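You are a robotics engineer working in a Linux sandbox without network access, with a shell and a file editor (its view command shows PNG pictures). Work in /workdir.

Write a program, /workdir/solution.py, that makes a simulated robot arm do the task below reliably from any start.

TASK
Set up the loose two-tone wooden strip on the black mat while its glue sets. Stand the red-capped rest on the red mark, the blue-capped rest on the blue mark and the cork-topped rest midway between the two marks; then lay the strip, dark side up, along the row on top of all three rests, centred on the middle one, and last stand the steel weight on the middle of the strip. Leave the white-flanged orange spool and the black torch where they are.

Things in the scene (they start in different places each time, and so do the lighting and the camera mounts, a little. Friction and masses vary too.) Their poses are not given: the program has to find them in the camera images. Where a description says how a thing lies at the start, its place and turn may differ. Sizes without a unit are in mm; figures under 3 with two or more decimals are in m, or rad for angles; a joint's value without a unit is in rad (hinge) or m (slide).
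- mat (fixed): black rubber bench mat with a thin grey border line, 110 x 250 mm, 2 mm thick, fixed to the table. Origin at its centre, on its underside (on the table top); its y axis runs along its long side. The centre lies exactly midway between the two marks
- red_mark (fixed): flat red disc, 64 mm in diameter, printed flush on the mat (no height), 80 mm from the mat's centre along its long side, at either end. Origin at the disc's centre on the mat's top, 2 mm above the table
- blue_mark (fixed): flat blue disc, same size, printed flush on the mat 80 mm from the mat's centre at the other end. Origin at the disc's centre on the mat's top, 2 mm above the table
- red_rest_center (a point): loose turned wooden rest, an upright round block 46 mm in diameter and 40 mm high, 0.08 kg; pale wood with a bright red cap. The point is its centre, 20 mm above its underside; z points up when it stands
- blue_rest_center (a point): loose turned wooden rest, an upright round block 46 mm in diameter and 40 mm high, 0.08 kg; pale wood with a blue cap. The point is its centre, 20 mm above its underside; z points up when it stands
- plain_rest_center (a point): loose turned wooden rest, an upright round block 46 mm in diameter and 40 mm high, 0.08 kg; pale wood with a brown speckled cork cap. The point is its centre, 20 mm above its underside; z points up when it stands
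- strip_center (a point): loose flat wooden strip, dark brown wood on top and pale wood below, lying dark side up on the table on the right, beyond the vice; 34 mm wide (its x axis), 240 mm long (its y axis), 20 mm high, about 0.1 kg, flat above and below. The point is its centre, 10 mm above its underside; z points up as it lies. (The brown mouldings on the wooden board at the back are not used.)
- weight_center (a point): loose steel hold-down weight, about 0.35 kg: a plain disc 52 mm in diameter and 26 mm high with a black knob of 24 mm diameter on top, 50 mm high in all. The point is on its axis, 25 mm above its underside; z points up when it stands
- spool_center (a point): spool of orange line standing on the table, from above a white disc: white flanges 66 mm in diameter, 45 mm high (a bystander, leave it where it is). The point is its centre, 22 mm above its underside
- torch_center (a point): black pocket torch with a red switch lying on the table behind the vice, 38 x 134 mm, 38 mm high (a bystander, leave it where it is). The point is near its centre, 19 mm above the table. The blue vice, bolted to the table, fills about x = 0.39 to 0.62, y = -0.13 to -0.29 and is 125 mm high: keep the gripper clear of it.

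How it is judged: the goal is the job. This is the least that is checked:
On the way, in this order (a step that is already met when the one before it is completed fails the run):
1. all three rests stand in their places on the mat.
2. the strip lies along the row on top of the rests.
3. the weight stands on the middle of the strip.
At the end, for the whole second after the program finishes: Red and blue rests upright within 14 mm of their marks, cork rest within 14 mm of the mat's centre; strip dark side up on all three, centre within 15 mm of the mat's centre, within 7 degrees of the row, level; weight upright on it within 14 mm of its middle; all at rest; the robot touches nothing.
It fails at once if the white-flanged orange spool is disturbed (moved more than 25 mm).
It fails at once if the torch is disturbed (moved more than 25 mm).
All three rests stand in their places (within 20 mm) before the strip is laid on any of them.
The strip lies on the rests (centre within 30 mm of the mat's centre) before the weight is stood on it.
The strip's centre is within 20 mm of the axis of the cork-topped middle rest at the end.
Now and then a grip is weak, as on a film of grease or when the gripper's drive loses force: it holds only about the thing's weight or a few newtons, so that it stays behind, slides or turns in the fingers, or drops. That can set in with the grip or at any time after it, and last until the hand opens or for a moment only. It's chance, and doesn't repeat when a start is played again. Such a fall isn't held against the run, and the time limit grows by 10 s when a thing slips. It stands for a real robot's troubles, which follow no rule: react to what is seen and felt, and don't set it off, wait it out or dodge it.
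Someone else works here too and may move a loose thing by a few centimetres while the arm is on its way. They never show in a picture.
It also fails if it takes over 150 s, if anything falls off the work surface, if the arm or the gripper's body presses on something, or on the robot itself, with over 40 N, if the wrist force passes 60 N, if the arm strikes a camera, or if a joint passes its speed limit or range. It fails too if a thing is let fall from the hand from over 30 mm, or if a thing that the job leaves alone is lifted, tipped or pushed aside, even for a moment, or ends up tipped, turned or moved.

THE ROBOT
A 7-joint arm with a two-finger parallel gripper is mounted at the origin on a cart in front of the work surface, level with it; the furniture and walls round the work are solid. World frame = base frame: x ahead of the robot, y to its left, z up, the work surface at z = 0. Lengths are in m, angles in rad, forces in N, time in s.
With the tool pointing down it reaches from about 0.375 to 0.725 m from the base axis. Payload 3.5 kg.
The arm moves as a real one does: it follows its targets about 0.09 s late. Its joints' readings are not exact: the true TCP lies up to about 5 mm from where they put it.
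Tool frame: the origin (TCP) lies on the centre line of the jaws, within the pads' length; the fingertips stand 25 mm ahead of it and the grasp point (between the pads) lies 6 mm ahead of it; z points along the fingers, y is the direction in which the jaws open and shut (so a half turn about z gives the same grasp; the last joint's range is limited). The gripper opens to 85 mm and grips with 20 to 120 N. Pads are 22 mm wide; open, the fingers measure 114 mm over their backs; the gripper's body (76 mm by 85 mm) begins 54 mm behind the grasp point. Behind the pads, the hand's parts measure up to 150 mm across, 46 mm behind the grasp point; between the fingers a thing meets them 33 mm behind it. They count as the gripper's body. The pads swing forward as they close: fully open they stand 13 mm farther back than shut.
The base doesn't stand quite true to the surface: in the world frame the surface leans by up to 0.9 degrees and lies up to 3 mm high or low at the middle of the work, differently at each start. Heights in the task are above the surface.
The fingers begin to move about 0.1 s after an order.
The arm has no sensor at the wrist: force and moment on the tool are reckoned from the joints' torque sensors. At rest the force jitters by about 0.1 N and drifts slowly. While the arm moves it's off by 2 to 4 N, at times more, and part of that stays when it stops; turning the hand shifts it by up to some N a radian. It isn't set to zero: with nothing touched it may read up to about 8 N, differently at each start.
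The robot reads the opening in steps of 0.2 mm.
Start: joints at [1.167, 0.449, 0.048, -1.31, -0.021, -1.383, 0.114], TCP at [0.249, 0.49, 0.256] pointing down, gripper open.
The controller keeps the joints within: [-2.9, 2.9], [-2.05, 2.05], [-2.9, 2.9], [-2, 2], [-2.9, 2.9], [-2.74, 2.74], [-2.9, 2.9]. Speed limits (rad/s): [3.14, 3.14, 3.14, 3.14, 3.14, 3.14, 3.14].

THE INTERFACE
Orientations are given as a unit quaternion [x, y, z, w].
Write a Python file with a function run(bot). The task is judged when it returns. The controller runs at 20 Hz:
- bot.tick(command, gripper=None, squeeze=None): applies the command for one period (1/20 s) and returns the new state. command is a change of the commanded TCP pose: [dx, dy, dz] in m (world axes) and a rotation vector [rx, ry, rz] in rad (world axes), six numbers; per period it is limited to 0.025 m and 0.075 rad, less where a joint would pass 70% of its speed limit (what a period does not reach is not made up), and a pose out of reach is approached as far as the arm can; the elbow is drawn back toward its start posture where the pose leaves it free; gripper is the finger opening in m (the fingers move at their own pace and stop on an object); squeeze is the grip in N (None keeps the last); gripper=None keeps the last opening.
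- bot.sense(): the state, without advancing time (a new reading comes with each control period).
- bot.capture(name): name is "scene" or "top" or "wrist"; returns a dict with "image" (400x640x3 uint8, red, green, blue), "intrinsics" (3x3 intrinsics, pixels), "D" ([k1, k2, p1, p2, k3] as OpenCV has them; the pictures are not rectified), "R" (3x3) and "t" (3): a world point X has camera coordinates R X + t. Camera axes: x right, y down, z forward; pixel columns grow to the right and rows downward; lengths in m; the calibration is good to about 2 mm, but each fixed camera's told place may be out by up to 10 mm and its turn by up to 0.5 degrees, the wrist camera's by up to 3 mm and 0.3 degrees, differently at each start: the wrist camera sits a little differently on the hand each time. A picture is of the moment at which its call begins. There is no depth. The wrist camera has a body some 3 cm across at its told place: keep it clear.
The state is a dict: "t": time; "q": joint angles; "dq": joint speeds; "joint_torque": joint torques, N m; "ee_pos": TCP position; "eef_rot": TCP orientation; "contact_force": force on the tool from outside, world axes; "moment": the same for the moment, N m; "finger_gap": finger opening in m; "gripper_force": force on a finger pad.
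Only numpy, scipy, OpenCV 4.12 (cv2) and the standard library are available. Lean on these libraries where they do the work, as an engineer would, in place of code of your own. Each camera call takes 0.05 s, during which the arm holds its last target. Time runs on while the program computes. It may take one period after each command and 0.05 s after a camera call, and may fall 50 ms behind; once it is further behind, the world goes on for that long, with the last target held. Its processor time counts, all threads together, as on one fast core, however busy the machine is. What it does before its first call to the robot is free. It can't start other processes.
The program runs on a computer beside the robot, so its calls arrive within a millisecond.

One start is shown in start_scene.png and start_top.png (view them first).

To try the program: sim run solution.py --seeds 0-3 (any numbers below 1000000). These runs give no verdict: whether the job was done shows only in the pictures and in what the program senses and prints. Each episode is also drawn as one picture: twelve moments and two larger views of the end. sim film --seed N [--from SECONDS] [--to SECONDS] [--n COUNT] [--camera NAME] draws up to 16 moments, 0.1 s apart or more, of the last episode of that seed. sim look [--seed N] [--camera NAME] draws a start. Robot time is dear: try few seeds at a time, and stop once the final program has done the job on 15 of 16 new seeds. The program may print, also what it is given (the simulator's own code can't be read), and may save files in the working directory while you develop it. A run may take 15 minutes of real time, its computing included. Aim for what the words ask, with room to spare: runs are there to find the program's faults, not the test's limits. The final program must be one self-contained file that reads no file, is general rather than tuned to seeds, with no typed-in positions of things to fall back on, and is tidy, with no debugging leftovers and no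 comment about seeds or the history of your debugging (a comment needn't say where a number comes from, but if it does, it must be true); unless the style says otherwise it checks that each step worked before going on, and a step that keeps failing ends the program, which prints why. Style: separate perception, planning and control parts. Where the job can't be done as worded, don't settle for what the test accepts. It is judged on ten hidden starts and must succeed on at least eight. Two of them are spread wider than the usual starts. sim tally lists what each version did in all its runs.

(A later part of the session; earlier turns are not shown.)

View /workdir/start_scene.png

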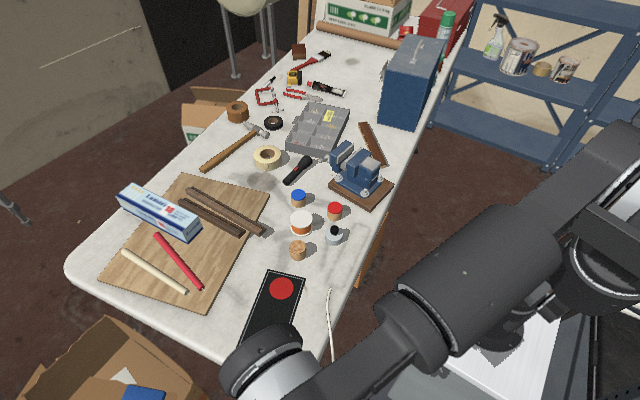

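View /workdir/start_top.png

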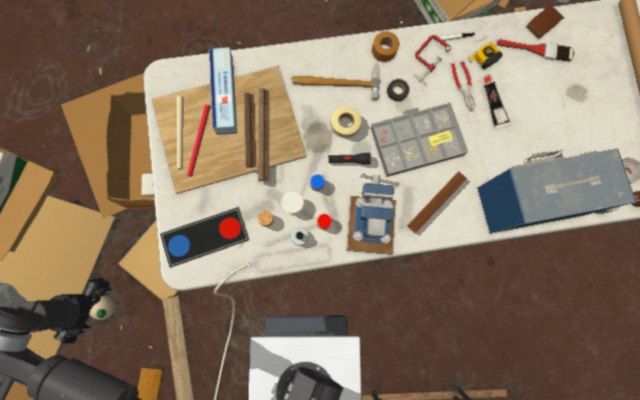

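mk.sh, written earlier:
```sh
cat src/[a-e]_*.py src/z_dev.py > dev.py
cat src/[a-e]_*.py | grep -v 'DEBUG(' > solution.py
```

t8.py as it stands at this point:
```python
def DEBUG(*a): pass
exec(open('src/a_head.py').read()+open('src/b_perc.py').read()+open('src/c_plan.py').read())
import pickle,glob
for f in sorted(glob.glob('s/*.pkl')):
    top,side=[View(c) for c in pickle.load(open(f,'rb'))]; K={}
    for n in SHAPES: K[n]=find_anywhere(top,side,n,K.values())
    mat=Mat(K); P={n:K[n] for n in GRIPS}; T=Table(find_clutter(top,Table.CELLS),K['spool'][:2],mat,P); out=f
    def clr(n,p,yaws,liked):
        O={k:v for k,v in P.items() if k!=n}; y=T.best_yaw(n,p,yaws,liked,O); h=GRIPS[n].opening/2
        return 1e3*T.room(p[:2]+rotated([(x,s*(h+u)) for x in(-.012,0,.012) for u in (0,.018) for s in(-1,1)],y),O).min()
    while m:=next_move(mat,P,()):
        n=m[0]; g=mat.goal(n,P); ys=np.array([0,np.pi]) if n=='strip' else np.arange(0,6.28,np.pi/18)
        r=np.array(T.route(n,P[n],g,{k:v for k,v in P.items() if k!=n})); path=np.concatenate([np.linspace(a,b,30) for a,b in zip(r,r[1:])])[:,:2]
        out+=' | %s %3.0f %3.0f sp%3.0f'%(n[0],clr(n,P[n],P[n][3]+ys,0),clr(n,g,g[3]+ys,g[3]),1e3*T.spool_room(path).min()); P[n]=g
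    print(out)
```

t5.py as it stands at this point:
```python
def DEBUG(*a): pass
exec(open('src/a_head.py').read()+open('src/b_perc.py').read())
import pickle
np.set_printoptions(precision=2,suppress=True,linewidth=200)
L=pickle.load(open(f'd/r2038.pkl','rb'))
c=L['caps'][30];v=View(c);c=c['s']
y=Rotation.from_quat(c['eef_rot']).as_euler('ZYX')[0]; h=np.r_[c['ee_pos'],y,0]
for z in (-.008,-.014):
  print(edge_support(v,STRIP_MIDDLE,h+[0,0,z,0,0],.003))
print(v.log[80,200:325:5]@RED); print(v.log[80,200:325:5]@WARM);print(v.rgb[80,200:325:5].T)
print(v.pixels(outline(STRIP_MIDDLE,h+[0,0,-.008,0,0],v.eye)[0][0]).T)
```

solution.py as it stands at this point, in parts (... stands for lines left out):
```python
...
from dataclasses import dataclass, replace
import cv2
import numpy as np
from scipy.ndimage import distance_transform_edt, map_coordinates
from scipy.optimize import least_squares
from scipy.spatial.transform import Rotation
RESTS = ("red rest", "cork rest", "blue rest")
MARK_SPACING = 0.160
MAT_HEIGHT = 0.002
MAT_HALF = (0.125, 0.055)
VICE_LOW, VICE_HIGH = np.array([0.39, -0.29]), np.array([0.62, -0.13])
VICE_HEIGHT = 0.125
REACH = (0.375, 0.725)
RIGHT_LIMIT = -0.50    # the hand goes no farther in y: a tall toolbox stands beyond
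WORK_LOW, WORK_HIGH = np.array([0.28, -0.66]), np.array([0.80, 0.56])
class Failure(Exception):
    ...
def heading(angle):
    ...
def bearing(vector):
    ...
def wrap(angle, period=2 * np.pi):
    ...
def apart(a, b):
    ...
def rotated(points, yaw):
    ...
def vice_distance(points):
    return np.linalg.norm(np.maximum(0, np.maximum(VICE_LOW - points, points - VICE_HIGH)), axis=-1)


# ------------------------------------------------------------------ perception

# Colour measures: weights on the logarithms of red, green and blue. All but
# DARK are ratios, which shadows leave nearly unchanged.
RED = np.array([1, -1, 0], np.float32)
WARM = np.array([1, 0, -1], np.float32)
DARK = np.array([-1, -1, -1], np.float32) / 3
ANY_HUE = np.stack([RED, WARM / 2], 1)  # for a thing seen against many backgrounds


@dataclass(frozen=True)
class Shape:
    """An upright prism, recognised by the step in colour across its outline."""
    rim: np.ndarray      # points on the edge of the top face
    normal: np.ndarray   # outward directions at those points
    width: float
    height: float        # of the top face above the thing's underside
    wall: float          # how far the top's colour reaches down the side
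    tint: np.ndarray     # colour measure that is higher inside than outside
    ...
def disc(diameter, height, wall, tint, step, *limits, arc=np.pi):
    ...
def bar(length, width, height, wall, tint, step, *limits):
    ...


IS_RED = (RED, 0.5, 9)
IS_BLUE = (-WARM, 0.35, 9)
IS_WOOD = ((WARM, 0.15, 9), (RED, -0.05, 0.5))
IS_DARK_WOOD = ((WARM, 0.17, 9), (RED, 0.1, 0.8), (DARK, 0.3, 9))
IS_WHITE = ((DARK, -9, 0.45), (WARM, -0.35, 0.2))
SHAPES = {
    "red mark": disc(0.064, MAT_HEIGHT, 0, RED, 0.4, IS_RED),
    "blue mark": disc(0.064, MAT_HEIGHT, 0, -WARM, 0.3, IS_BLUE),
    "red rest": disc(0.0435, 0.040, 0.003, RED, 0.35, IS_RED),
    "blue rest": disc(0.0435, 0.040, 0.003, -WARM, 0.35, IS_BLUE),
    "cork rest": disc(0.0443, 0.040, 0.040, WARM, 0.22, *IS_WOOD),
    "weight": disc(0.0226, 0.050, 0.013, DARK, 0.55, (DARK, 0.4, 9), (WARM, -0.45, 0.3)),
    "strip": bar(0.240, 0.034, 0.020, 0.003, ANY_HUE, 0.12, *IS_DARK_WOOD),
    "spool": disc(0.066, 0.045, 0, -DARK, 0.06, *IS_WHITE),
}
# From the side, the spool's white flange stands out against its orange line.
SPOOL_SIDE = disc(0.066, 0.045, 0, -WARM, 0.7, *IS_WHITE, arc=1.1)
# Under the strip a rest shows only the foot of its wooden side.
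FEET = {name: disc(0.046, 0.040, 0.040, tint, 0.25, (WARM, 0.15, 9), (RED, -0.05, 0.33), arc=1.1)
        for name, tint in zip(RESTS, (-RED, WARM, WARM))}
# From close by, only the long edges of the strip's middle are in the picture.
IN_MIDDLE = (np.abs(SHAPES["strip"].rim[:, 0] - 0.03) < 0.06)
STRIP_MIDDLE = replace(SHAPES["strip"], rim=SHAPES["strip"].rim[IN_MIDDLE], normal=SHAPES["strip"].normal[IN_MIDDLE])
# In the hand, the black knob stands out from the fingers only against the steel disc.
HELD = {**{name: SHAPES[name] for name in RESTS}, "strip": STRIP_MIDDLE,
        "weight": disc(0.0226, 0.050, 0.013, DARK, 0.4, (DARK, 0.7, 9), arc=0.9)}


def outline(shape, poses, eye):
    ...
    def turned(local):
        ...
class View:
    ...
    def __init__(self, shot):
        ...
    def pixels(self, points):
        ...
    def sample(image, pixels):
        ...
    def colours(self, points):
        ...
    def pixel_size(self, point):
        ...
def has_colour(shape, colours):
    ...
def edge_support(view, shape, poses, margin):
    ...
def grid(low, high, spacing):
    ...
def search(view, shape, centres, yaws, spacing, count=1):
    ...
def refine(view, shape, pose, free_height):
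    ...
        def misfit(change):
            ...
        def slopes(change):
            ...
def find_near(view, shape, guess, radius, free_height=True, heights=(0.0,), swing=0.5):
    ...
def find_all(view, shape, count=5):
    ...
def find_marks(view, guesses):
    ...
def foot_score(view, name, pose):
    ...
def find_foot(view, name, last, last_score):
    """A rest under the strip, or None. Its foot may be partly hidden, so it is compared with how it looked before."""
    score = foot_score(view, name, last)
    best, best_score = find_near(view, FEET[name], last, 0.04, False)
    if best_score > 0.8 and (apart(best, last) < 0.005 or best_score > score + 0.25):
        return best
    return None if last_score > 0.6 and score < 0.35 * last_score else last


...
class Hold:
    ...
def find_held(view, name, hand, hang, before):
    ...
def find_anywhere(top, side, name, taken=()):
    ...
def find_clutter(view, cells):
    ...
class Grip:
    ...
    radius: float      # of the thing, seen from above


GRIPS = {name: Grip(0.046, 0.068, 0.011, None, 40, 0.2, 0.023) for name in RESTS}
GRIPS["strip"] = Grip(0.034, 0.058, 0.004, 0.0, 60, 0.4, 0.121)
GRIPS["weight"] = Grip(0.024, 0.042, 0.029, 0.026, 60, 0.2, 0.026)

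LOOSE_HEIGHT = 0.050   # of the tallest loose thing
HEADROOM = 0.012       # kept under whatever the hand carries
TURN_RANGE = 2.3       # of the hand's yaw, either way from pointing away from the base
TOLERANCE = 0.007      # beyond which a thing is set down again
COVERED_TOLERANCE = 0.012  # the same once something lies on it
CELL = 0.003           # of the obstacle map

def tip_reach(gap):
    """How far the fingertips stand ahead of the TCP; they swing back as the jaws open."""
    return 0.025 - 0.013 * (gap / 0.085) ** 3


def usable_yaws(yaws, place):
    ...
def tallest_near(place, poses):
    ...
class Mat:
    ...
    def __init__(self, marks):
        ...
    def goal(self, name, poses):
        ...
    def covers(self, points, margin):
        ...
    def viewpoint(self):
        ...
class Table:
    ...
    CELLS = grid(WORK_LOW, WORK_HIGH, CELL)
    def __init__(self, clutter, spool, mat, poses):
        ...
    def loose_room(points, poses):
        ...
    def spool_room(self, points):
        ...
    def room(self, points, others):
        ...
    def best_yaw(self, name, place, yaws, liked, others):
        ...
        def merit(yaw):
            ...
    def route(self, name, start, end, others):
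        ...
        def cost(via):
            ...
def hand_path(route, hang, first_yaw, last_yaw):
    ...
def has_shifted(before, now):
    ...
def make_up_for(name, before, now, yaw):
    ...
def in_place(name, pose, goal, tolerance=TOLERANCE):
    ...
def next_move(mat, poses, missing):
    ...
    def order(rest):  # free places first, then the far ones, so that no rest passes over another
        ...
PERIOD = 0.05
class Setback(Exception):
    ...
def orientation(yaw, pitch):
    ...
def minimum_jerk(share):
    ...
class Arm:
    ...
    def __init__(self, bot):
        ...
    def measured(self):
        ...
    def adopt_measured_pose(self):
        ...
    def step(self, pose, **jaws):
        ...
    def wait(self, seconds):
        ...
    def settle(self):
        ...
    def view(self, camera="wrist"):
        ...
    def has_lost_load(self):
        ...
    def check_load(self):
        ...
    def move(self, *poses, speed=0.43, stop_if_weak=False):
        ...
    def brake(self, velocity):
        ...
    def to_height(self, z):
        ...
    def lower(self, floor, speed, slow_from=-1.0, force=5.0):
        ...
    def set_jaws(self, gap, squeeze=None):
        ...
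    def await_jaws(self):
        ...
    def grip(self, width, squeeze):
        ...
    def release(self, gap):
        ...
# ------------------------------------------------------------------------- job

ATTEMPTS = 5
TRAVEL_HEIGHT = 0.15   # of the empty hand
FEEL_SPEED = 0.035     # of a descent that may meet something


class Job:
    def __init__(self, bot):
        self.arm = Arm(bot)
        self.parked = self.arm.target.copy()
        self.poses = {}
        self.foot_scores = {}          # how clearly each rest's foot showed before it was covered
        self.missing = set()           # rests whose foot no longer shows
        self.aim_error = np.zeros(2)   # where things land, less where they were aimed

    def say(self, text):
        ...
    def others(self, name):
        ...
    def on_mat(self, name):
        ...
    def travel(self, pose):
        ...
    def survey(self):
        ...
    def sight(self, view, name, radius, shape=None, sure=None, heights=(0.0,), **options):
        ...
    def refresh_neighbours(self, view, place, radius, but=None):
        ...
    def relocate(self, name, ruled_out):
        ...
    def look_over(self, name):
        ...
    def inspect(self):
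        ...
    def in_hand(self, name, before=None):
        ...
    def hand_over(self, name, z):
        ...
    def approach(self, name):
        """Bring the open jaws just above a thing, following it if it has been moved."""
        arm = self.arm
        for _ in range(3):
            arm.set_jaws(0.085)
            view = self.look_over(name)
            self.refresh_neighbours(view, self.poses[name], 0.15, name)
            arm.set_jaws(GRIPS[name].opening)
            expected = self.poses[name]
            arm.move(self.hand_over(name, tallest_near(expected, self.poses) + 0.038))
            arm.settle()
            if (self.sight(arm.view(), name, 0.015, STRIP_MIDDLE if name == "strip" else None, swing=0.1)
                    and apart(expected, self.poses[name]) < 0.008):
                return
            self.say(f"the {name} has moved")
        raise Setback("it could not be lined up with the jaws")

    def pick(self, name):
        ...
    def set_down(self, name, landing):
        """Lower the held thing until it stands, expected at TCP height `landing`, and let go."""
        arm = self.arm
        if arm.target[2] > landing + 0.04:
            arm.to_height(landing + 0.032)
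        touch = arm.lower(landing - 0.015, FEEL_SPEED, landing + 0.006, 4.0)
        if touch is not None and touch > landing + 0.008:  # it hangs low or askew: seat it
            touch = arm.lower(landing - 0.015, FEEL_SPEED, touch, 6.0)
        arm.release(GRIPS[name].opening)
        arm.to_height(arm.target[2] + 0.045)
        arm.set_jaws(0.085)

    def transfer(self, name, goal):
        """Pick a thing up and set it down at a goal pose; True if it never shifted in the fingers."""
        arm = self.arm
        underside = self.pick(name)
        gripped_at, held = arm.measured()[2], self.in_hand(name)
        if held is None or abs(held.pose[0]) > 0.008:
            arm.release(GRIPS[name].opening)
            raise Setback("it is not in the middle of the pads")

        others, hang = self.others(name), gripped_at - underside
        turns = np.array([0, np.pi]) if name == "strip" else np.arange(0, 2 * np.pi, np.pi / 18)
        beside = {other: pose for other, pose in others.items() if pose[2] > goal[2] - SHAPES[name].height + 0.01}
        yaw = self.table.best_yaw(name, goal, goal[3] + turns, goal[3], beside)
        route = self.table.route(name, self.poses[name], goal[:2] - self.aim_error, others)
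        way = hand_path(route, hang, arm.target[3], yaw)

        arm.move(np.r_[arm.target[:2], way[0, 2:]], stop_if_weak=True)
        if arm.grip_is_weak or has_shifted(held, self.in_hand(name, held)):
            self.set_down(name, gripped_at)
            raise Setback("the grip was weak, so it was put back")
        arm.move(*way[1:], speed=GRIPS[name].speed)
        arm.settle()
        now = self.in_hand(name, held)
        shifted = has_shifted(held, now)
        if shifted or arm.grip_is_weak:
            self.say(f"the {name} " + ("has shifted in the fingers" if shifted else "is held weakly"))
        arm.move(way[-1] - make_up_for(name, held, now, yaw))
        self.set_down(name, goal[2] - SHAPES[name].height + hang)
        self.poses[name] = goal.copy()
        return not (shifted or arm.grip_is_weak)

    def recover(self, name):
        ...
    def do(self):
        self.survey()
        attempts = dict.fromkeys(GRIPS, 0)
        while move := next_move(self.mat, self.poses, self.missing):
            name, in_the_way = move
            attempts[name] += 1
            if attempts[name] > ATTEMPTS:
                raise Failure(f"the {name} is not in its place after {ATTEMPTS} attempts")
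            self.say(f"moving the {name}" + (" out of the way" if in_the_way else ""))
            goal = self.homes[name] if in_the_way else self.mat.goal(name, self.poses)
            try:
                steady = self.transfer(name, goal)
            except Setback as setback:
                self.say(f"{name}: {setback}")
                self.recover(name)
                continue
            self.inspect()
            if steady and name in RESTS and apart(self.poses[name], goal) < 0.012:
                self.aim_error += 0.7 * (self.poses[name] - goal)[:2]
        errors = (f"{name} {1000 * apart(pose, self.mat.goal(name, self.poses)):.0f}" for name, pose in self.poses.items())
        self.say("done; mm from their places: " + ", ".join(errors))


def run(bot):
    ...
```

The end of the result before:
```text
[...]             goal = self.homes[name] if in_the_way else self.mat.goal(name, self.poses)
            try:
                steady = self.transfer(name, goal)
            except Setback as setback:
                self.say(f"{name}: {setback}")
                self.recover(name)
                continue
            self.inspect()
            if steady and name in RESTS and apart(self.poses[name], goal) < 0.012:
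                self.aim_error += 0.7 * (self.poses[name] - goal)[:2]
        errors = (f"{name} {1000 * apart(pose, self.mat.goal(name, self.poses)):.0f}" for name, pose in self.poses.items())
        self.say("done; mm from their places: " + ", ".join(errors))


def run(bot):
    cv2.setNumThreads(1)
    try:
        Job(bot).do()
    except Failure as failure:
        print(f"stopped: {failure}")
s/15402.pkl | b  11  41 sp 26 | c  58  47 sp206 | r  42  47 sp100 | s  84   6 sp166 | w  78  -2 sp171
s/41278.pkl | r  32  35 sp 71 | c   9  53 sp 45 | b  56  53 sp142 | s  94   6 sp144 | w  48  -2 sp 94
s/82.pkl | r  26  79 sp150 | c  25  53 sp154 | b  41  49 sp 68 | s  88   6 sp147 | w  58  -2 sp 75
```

```bash
cd /workdir; python3 - <<'E'
def rep(s,a,b):
    assert a in s,a
    return s.replace(a,b)
s=open('src/e_job.py').read()
s=s.replace("set_jaws(0.085)","set_jaws(FULL_OPENING)")
s=rep(s,"            touch = arm.lower(landing - 0.015, FEEL_SPEED, touch, 6.0)","            arm.lower(landing - 0.015, FEEL_SPEED, touch, 6.0)")
s=rep(s,'''        errors = (f"{name} {1000 * apart(pose, self.mat.goal(name, self.poses)):.0f}" for name, pose in self.poses.items())
        self.say("done; mm from their places: " + ", ".join(errors))''','''        errors = {name: apart(pose, self.mat.goal(name, self.poses)) for name, pose in self.poses.items()}
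        self.say("done; mm from their places: " + ", ".join(f"{name} {1000 * e:.0f}" for name, e in errors.items()))''')
s=rep(s,"True if it never shifted in the fingers","True if the grip was firm throughout")
s=rep(s,"class Job:\n",'class Job:\n    """Keeps track of where things are and brings them to their places one by one."""\n\n')
open('src/e_job.py','w').write(s)
s=open('src/c_plan.py').read()
s=rep(s,"(gap / 0.085)","(gap / FULL_OPENING)"); s=rep(s,"LOOSE_HEIGHT =","FULL_OPENING = 0.085\nLOOSE_HEIGHT =")
open('src/c_plan.py','w').write(s)
s=open('src/b_perc.py').read()
s=rep(s,"SHAPES = {\n","# The caps and the knob are given as they measure in pictures, a little under their nominal widths.\nSHAPES = {\n")
s=rep(s,'''IN_MIDDLE = (np.abs(SHAPES["strip"].rim[:, 0] - 0.03) < 0.06)''','''IN_MIDDLE = np.abs(SHAPES["strip"].rim[:, 0] - 0.03) < 0.06''')
s=rep(s,"# colour measure that is higher inside than outside","# colour measure that is higher inside, or a pair that differs either way")
s=rep(s,'''"""A rest under the strip, or None. Its foot may be partly hidden, so it is compared with how it looked before."""''','''"""A rest under the strip, or None if its foot shows much less well than it did before."""''')
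open('src/b_perc.py','w').write(s)
E
sh mk.sh; python3 -c "
import ast;s=open('solution.py').read();ast.parse(s);print(max(map(len,s.splitlines())),len(s.splitlines()),'DEBUG' in s)"; sed -n 322,632p solution.py; sim run solution.py --seeds 100-107 | tee fin1.txt | grep -v printed:
```

```text
118 939 False
    shape = SHAPES[name]
    if name == "spool":
        pairs = [(find_near(top, shape, pose, 0.035, False), score) for pose, score in find_all(side, SPOOL_SIDE)]
    elif name.endswith("mark"):  # the arm hides the mat from the side
        pairs = [(match, 0.0) for match in find_all(top, shape)]
    else:
        pairs = [(match, find_near(side, shape, match[0], 0.035, False, swing=0.05)[1])
                 for match in find_all(top, shape)]
    least = 1.55 if name in GRIPS and shape.is_round else 0.85 if name.endswith("mark") else 1.15
    ranked = [(score + side_score, pose) for (pose, score), side_score in pairs
              if score + side_score > least and all(apart(pose, place) > 0.028 for place in taken)
              and (name == "strip" or vice_distance(pose[:2]) > 0)]
    return max(ranked, key=lambda r: r[0])[1] if ranked else None


def find_clutter(view, cells):
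    """Masks of the cells that hold anything dark or coloured, and of those that hold wood."""
    colours = np.nan_to_num(view.colours(np.dstack([cells, np.full(cells.shape[:2], 0.02)])))
    masks = ((colours @ DARK > 0.8) | (np.abs(colours @ WARM) > 0.25), has_colour(SHAPES["cork rest"], colours))
    return [cv2.morphologyEx(m.astype(np.uint8), cv2.MORPH_OPEN, np.ones((n, n), np.uint8)) > 0
            for m, n in zip(masks, (3, 5))]


# -------------------------------------------------------------------- planning

@dataclass(frozen=True)
class Grip:
    """How a thing is held."""
    width: float       # between the pads
    opening: float     # of the jaws on the way in and out
    tips: float        # height of the fingertips above the thing's underside
    ledge: float       # height of a face that the tips feel for first, or None
    squeeze: float
    speed: float       # greatest while carrying it: a round thing dropped at speed topples
    radius: float      # of the thing, seen from above


GRIPS = {name: Grip(0.046, 0.068, 0.011, None, 40, 0.2, 0.023) for name in RESTS}
GRIPS["strip"] = Grip(0.034, 0.058, 0.004, 0.0, 60, 0.4, 0.121)
GRIPS["weight"] = Grip(0.024, 0.042, 0.029, 0.026, 60, 0.2, 0.026)

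FULL_OPENING = 0.085
LOOSE_HEIGHT = 0.050   # of the tallest loose thing
HEADROOM = 0.012       # kept under whatever the hand carries
TURN_RANGE = 2.3       # of the hand's yaw, either way from pointing away from the base
TOLERANCE = 0.007      # beyond which a thing is set down again
COVERED_TOLERANCE = 0.012  # the same once something lies on it
CELL = 0.003           # of the obstacle map


def tip_reach(gap):
    """How far the fingertips stand ahead of the TCP; they swing back as the jaws open."""
    return 0.025 - 0.013 * (gap / FULL_OPENING) ** 3


def usable_yaws(yaws, place):
    """The yaws that the last joint can reach at a place, unwrapped for it."""
    turns = wrap(np.asarray(yaws, float) - bearing(place))
    return bearing(place) + turns[np.abs(turns) <= TURN_RANGE]


def tallest_near(place, poses):
    return max([LOOSE_HEIGHT] + [pose[2] for pose in poses.values() if apart(pose, place) < 0.19])


class Mat:
    """Where everything belongs, given the two marks."""

    def __init__(self, marks):
        red, blue = marks["red mark"][:3], marks["blue mark"][:3]
        self.centre = (red + blue) / 2
        self.yaw = bearing(self.centre) + wrap(bearing(blue - red) - bearing(self.centre), np.pi)
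        rest, strip = SHAPES["cork rest"].height, SHAPES["strip"].height
        undersides = {"red rest": red, "cork rest": self.centre, "blue rest": blue,
                      "strip": self.centre + [0, 0, rest], "weight": self.centre + [0, 0, rest + strip]}
        self.goals = {name: np.r_[p + [0, 0, SHAPES[name].height], self.yaw, 0] for name, p in undersides.items()}

    def goal(self, name, poses):
        """The pose that a thing should have; the weight follows the strip as it really lies."""
        return np.r_[poses["strip"][:2], self.goals[name][2:]] if name == "weight" else self.goals[name].copy()

    def covers(self, points, margin):
        local = rotated(points - self.centre[:2], -self.yaw)
        return np.all(np.abs(local) < np.add(MAT_HALF, margin), -1)

    def viewpoint(self):
        """A hand pose from which the wrist camera sees the row slightly from the side."""
        yaw = bearing(self.centre) + wrap(self.yaw + np.pi / 2 - bearing(self.centre), np.pi)
        return np.r_[self.centre[:2] + 0.03 * heading(yaw), 0.20, yaw, 0]


class Table:
    """Free room on the table: things that stay put, and loose things wherever they now are."""
    CELLS = grid(WORK_LOW, WORK_HIGH, CELL)

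    def __init__(self, clutter, spool, mat, poses):
        anything, wood = clutter
        fixed = np.where(mat.covers(self.CELLS, 0.012), wood, anything) & (self.loose_room(self.CELLS, poses) > 0.014)
        self.fixed_room = distance_transform_edt(~fixed) * CELL
        self.spool = spool

    @staticmethod
    def loose_room(points, poses):
        room = np.full(points.shape[:-1], 1.0)
        for name, pose in poses.items():
            if name == "strip":
                local = np.abs(rotated(points - pose[:2], -pose[3])) - (0.120, 0.017)
                room = np.minimum(room, np.linalg.norm(np.maximum(local, 0), axis=-1))
            else:
                room = np.minimum(room, np.linalg.norm(points - pose[:2], axis=-1) - GRIPS[name].radius)
        return room

    def spool_room(self, points):
        return np.linalg.norm(points - self.spool, axis=-1) - SHAPES["spool"].width / 2

    def room(self, points, others):
        """Distance from each point to the nearest obstacle."""
        index = np.moveaxis((points - WORK_LOW) / CELL, -1, 0)
        fixed = map_coordinates(self.fixed_room, index, order=1, mode="nearest")
        return np.minimum.reduce([fixed, self.spool_room(points) - 0.004, self.loose_room(points, others)])

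    def best_yaw(self, name, place, yaws, liked, others):
        """The hand's yaw that leaves fingers, body and camera most room at a place."""
        half = GRIPS[name].opening / 2
        fingers = [(x, s * (half + y)) for x in (-0.012, 0, 0.012) for y in (0, 0.018) for s in (-1, 1)]
        body = [(x, y) for x in (-0.04, 0.04) for y in (-0.075, 0, 0.075)] + [(0.095, 0), (0.095, 0.04)]

        def merit(yaw):
            low = self.room(place[:2] + rotated(fingers, yaw), others).min()
            high = vice_distance(place[:2] + rotated(body, yaw)).min()
            return min(low, 0.025) + min(low, 0.01) + min(high, 0.015) - 0.02 * (high == 0) - 0.002 * abs(yaw - liked)

        return max(usable_yaws(yaws, place), key=merit)

    def route(self, name, start, end, others):
        """Waypoints [x, y, height of the underside] that pass over as little as possible."""
        start, end, radius = start[:2], end[:2], GRIPS[name].radius
        share = np.linspace(0, 1, 25)[:, None]
        line = start + share * (end - start)
        low = max(tallest_near(place, others) for place in line) + (2 if name == "strip" else 1) * HEADROOM
        near_vice = vice_distance(line) < (radius + 0.03 if name == "strip" else radius)
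        if near_vice.any():
            high = VICE_HEIGHT + 0.03
            last = np.flatnonzero(near_vice)[-1]
            if near_vice[-5:].any():
                return [np.r_[start, high], np.r_[end, high]]
            return [np.r_[start, high], np.r_[line[last + 1], high], np.r_[end, low]]

        def cost(via):
            path = np.r_[start + share * (via - start), via + share * (end - via)]
            reach = np.linalg.norm(path, axis=1)
            if reach.min() < min(REACH[0], reach[0], reach[-1]) - 1e-6 or vice_distance(via) < 0.11:
                return np.inf
            overlap = np.maximum(0, radius + 0.012 - self.room(path, others))
            return apart(start, via) + apart(via, end) + 8 * overlap.max() + 20 * overlap.mean()

        side = heading(bearing(end - start) + np.pi / 2)
        detours = [line[i] + d * side for i in (6, 12, 18) for d in np.linspace(-0.09, 0.09, 10)]
        via = min(detours, key=cost)
        if name == "strip" or apart(start, end) < 0.08 or cost(via) > cost(line[12]) - 0.02:
            return [np.r_[start, low], np.r_[end, low]]
        return [np.r_[start, low], np.r_[via, low], np.r_[end, low]]


def hand_path(route, hang, first_yaw, last_yaw):
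    """Hand poses along a route, turning evenly on the way; the load hangs `hang` below the TCP."""
    route = np.array(route)
    lengths = np.r_[0, np.cumsum(np.linalg.norm(np.diff(route[:, :2], axis=0), axis=1) + 1e-6)]
    yaws = first_yaw + (last_yaw - first_yaw) * lengths / lengths[-1]
    return np.c_[route + [0, 0, hang], yaws, np.zeros(len(route))]


def has_shifted(before, now):
    """Whether a held thing has slid or turned in the fingers."""
    return now is None or np.any(np.abs(now.pose - before.pose) > (0.003, 0.005, 0.006, 0.1, 0.15))


def make_up_for(name, before, now, yaw):
    """How far a thing's shift in the fingers would carry it from its goal, as a change of pose."""
    if now is None or not has_shifted(before, now) or name == "weight":
        return np.zeros(5)
    along, _, _, _, pitch = np.clip(now.pose - before.pose, -0.4, 0.4)
    return np.r_[np.clip(along, -0.012, 0.012) * heading(yaw), 0, 0, pitch]


def in_place(name, pose, goal, tolerance=TOLERANCE):
    askew = name == "strip" and (abs(wrap(pose[3] - goal[3], np.pi)) > 0.07 or abs(pose[4]) > 0.09)
    return apart(pose, goal) < tolerance and abs(pose[2] - goal[2]) < 0.02 and not askew


def next_move(mat, poses, missing):
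    """The next thing to move and whether it must be taken off the mat; None when all is done."""
    def order(rest):  # free places first, then the far ones, so that no rest passes over another
        blocked = any(apart(poses[other], mat.goals[rest]) < 0.06 for other in RESTS if other != rest)
        return blocked, -mat.goals[rest][1]

    upper = [name for name in ("weight", "strip") if mat.covers(poses[name][:2], 0.0)]
    for name in sorted(RESTS, key=order) + ["strip", "weight"]:
        above = [other for other in upper if name in RESTS or (name, other) == ("strip", "weight")]
        tolerance = COVERED_TOLERANCE if above else TOLERANCE
        if name in missing or not in_place(name, poses[name], mat.goal(name, poses), tolerance):
            return (above[0], True) if above else (name, False)
    return None


# --------------------------------------------------------------------- control

PERIOD = 0.05


class Setback(Exception):
    """An attempt went wrong; the job may try again."""


def orientation(yaw, pitch):
    """Tool pointing down with its x axis along yaw, that axis raised by pitch."""
    return Rotation.from_euler("ZYX", [yaw, -pitch, np.pi])


def minimum_jerk(share):
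    share = np.clip(share, 0, 1)
    return share ** 3 * (10 - 15 * share + 6 * share ** 2)


class Arm:
    """Moves the hand between poses [x, y, z, yaw, pitch] and minds what it holds."""

    def __init__(self, bot):
        self.bot = bot
        self.state = bot.sense()
        self.held_width = None   # of the thing in the fingers
        self.squeeze = None
        self.grip_is_weak = False
        self.last_held_at = None
        self.adopt_measured_pose()

    def measured(self):
        position = np.array(self.state["ee_pos"])
        yaw, pitch, _ = Rotation.from_quat(self.state["eef_rot"]).as_euler("ZYX")
        return np.r_[position, bearing(position) + wrap(yaw - bearing(position)), -pitch]

    def adopt_measured_pose(self):
        self.target = self.measured()
        self.rotation = Rotation.from_quat(self.state["eef_rot"])

    def step(self, pose, **jaws):
        rotation = orientation(*pose[3:])
        turn = (rotation * self.rotation.inv()).as_rotvec()
        self.state = self.bot.tick(np.r_[pose[:3] - self.target[:3], turn], **jaws)
        self.target, self.rotation = np.array(pose), rotation
        if self.held_width is not None:
            self.grip_is_weak |= self.state["gripper_force"] < 0.8 * self.squeeze
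            if self.state["gripper_force"] > 0.5:
                self.last_held_at = self.measured()

    def wait(self, seconds):
        for _ in range(round(seconds / PERIOD)):
            self.step(self.target)

    def settle(self):
        """Wait until the arm is still, then count from where it really is."""
        still = 0
        for _ in range(16):
            before = self.state["ee_pos"]
            self.step(self.target)
            still = still + 1 if np.linalg.norm(self.state["ee_pos"] - before) < 0.00025 else 0
            if still == 3:
                break
        self.adopt_measured_pose()

    def view(self, camera="wrist"):
        return View(self.bot.capture(camera))

    def has_lost_load(self):
        return self.held_width is not None and self.state["finger_gap"] < self.held_width - 0.008

    def check_load(self):
        if self.has_lost_load():
            raise Setback("it slipped out of the fingers")

    def move(self, *poses, speed=0.43, stop_if_weak=False):
        """A smooth move through waypoints, each leg beginning as the one before fades out."""
        origin = self.target
        legs = np.diff([origin, *poses], axis=0)
        length, turn = np.linalg.norm(legs[:, :3], axis=1), np.linalg.norm(legs[:, 3:], axis=1)
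        acceleration = 1.6 if self.held_width is None else 1.2
        spans = np.max([length * 1.875 / speed, np.sqrt(5.8 * length / acceleration),
                        turn * 1.875 / 1.35, np.sqrt(5.8 * turn / 6), np.full(len(legs), 0.15)], 0)
        starts = np.r_[0, np.cumsum(spans[:-1] - 0.4 * np.minimum(spans[:-1], spans[1:]))]
        for t in np.arange(PERIOD, starts[-1] + spans[-1] + PERIOD, PERIOD):
            before = self.target
            self.step(origin + minimum_jerk((t - starts) / spans) @ legs)
            if self.has_lost_load() or stop_if_weak and self.grip_is_weak:
                self.brake(self.target - before)
                break
        self.check_load()

    def brake(self, velocity):
        for share in (0.8, 0.6, 0.4, 0.2):
            self.step(self.target + share * velocity)

    def to_height(self, z):
        self.move(np.r_[self.target[:2], z, self.target[3:]])

    def lower(self, floor, speed, slow_from=-1.0, force=5.0):
        """Go straight down until something resists; the TCP's height there, or None at the floor."""
        readings, rate = [self.state["contact_force"][2]], 0.0
        while self.target[2] > floor + 1e-6:
            self.check_load()
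            rate = min(rate + 0.012, speed if self.target[2] > slow_from else 0.014)
            self.step(self.target - [0, 0, min(rate * PERIOD, self.target[2] - floor), 0, 0])
seed 100: ran (76.34 s, 2.44 s of it while the program computed)
  peaks (forces smoothed over 0.04 s; joint_speed as a share of its limit): {'wrist_N': 16.21, 'joint_speed': 0.44}
       4.2 s  moving the red rest
      17.3 s  moving the cork rest
      31.2 s  moving the blue rest
      44.2 s  moving the strip
      61.8 s  moving the weight
      74.9 s  done; mm from their places: red rest 4, cork rest 2, blue rest 1, strip 3, weight 2
seed 101: ran (94.42 s, 2.97 s of it while the program computed)
  peaks (forces smoothed over 0.04 s; joint_speed as a share of its limit): {'wrist_N': 17.89, 'joint_speed': 0.49}
       4.1 s  moving the blue rest
      18.2 s  moving the cork rest
      34.6 s  moving the red rest
      47.1 s  moving the strip
      67.8 s  moving the weight
      79.1 s  moving the weight
      92.8 s  done; mm from their places: red rest 3, cork rest 2, blue rest 5, strip 4, weight 2
seed 102: ran (81.99 s, 2.49 s of it while the program computed)
  peaks (forces smoothed over 0.04 s; joint_speed as a share of its limit): {'wrist_N': 16.05, 'joint_speed': 0.62}; upsets: ['red_rest was moved 26 mm at 5.0 s']
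       4.2 s  moving the blue rest
      21.4 s  moving the cork rest
      35.4 s  moving the red rest
      49.5 s  moving the strip
      68.0 s  moving the weight
      80.5 s  done; mm from their places: red rest 2, cork rest 1, blue rest 2, strip 7, weight 1
seed 103: ran (79.94 s, 2.39 s of it while the program computed)
  peaks (forces smoothed over 0.04 s; joint_speed as a share of its limit): {'wrist_N': 15.98, 'joint_speed': 0.56}; upsets: ['red_rest was moved 18 mm at 4.7 s']
       3.9 s  moving the red rest
      20.6 s  moving the cork rest
      34.7 s  moving the blue rest
      48.0 s  moving the strip
      66.2 s  moving the weight
      78.5 s  done; mm from their places: red rest 4, cork rest 2, blue rest 3, strip 3, weight 2
seed 104: ran (4.33 s, 2.93 s of it while the program computed)
  peaks (forces smoothed over 0.04 s; joint_speed as a share of its limit): {'wrist_N': 0.15, 'joint_speed': 0.0}
    stopped: the spool is not to be seen
seed 105: ran (83.16 s, 2.76 s of it while the program computed)
  peaks (forces smoothed over 0.04 s; joint_speed as a share of its limit): {'wrist_N': 14.38, 'joint_speed': 0.51}; upsets: ['red_rest was moved 29 mm at 6.1 s']
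       4.3 s  moving the blue rest
      18.0 s  moving the cork rest
      30.6 s  moving the red rest
      43.6 s  moving the strip
      54.0 s  strip: the grip was weak, so it was put back
      54.8 s  moving the strip
      69.9 s  moving the weight
      81.7 s  done; mm from their places: red rest 1, cork rest 1, blue rest 5, strip 6, weight 5
seed 106: ran (39.88 s, 2.23 s of it while the program computed)
  peaks (forces smoothed over 0.04 s; joint_speed as a share of its limit): {'wrist_N': 14.98, 'joint_speed': 0.65}
       4.1 s  moving the blue rest
      20.4 s  moving the cork rest
      34.6 s  moving the red rest
      36.1 s  searching for the red rest
    stopped: the red rest is nowhere to be seen the right way up
seed 107: ran (78.36 s, 3.56 s of it while the program computed)
  peaks (forces smoothed over 0.04 s; joint_speed as a share of its limit): {'wrist_N': 16.95, 'joint_speed': 0.45}
       5.4 s  moving the red rest
      18.6 s  moving the cork rest
      34.0 s  moving the blue rest
      46.6 s  moving the strip
      64.9 s  moving the weight
      76.9 s  done; mm from their places: red rest 2, cork rest 1, blue rest 2, strip 1, weight 3
seed 100 drawn, picture: /workdir/pics/film_57_100.png
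seed 101 drawn, picture: /workdir/pics/film_57_101.png
seed 102 drawn, picture: /workdir/pics/film_57_102.png
seed 103 drawn, picture: /workdir/pics/film_57_103.png
seed 105 drawn, picture: /workdir/pics/film_57_105.png
seed 106 drawn, picture: /workdir/pics/film_57_106.png
seed 107 drawn, picture: /workdir/pics/film_57_107.png
8 run
```

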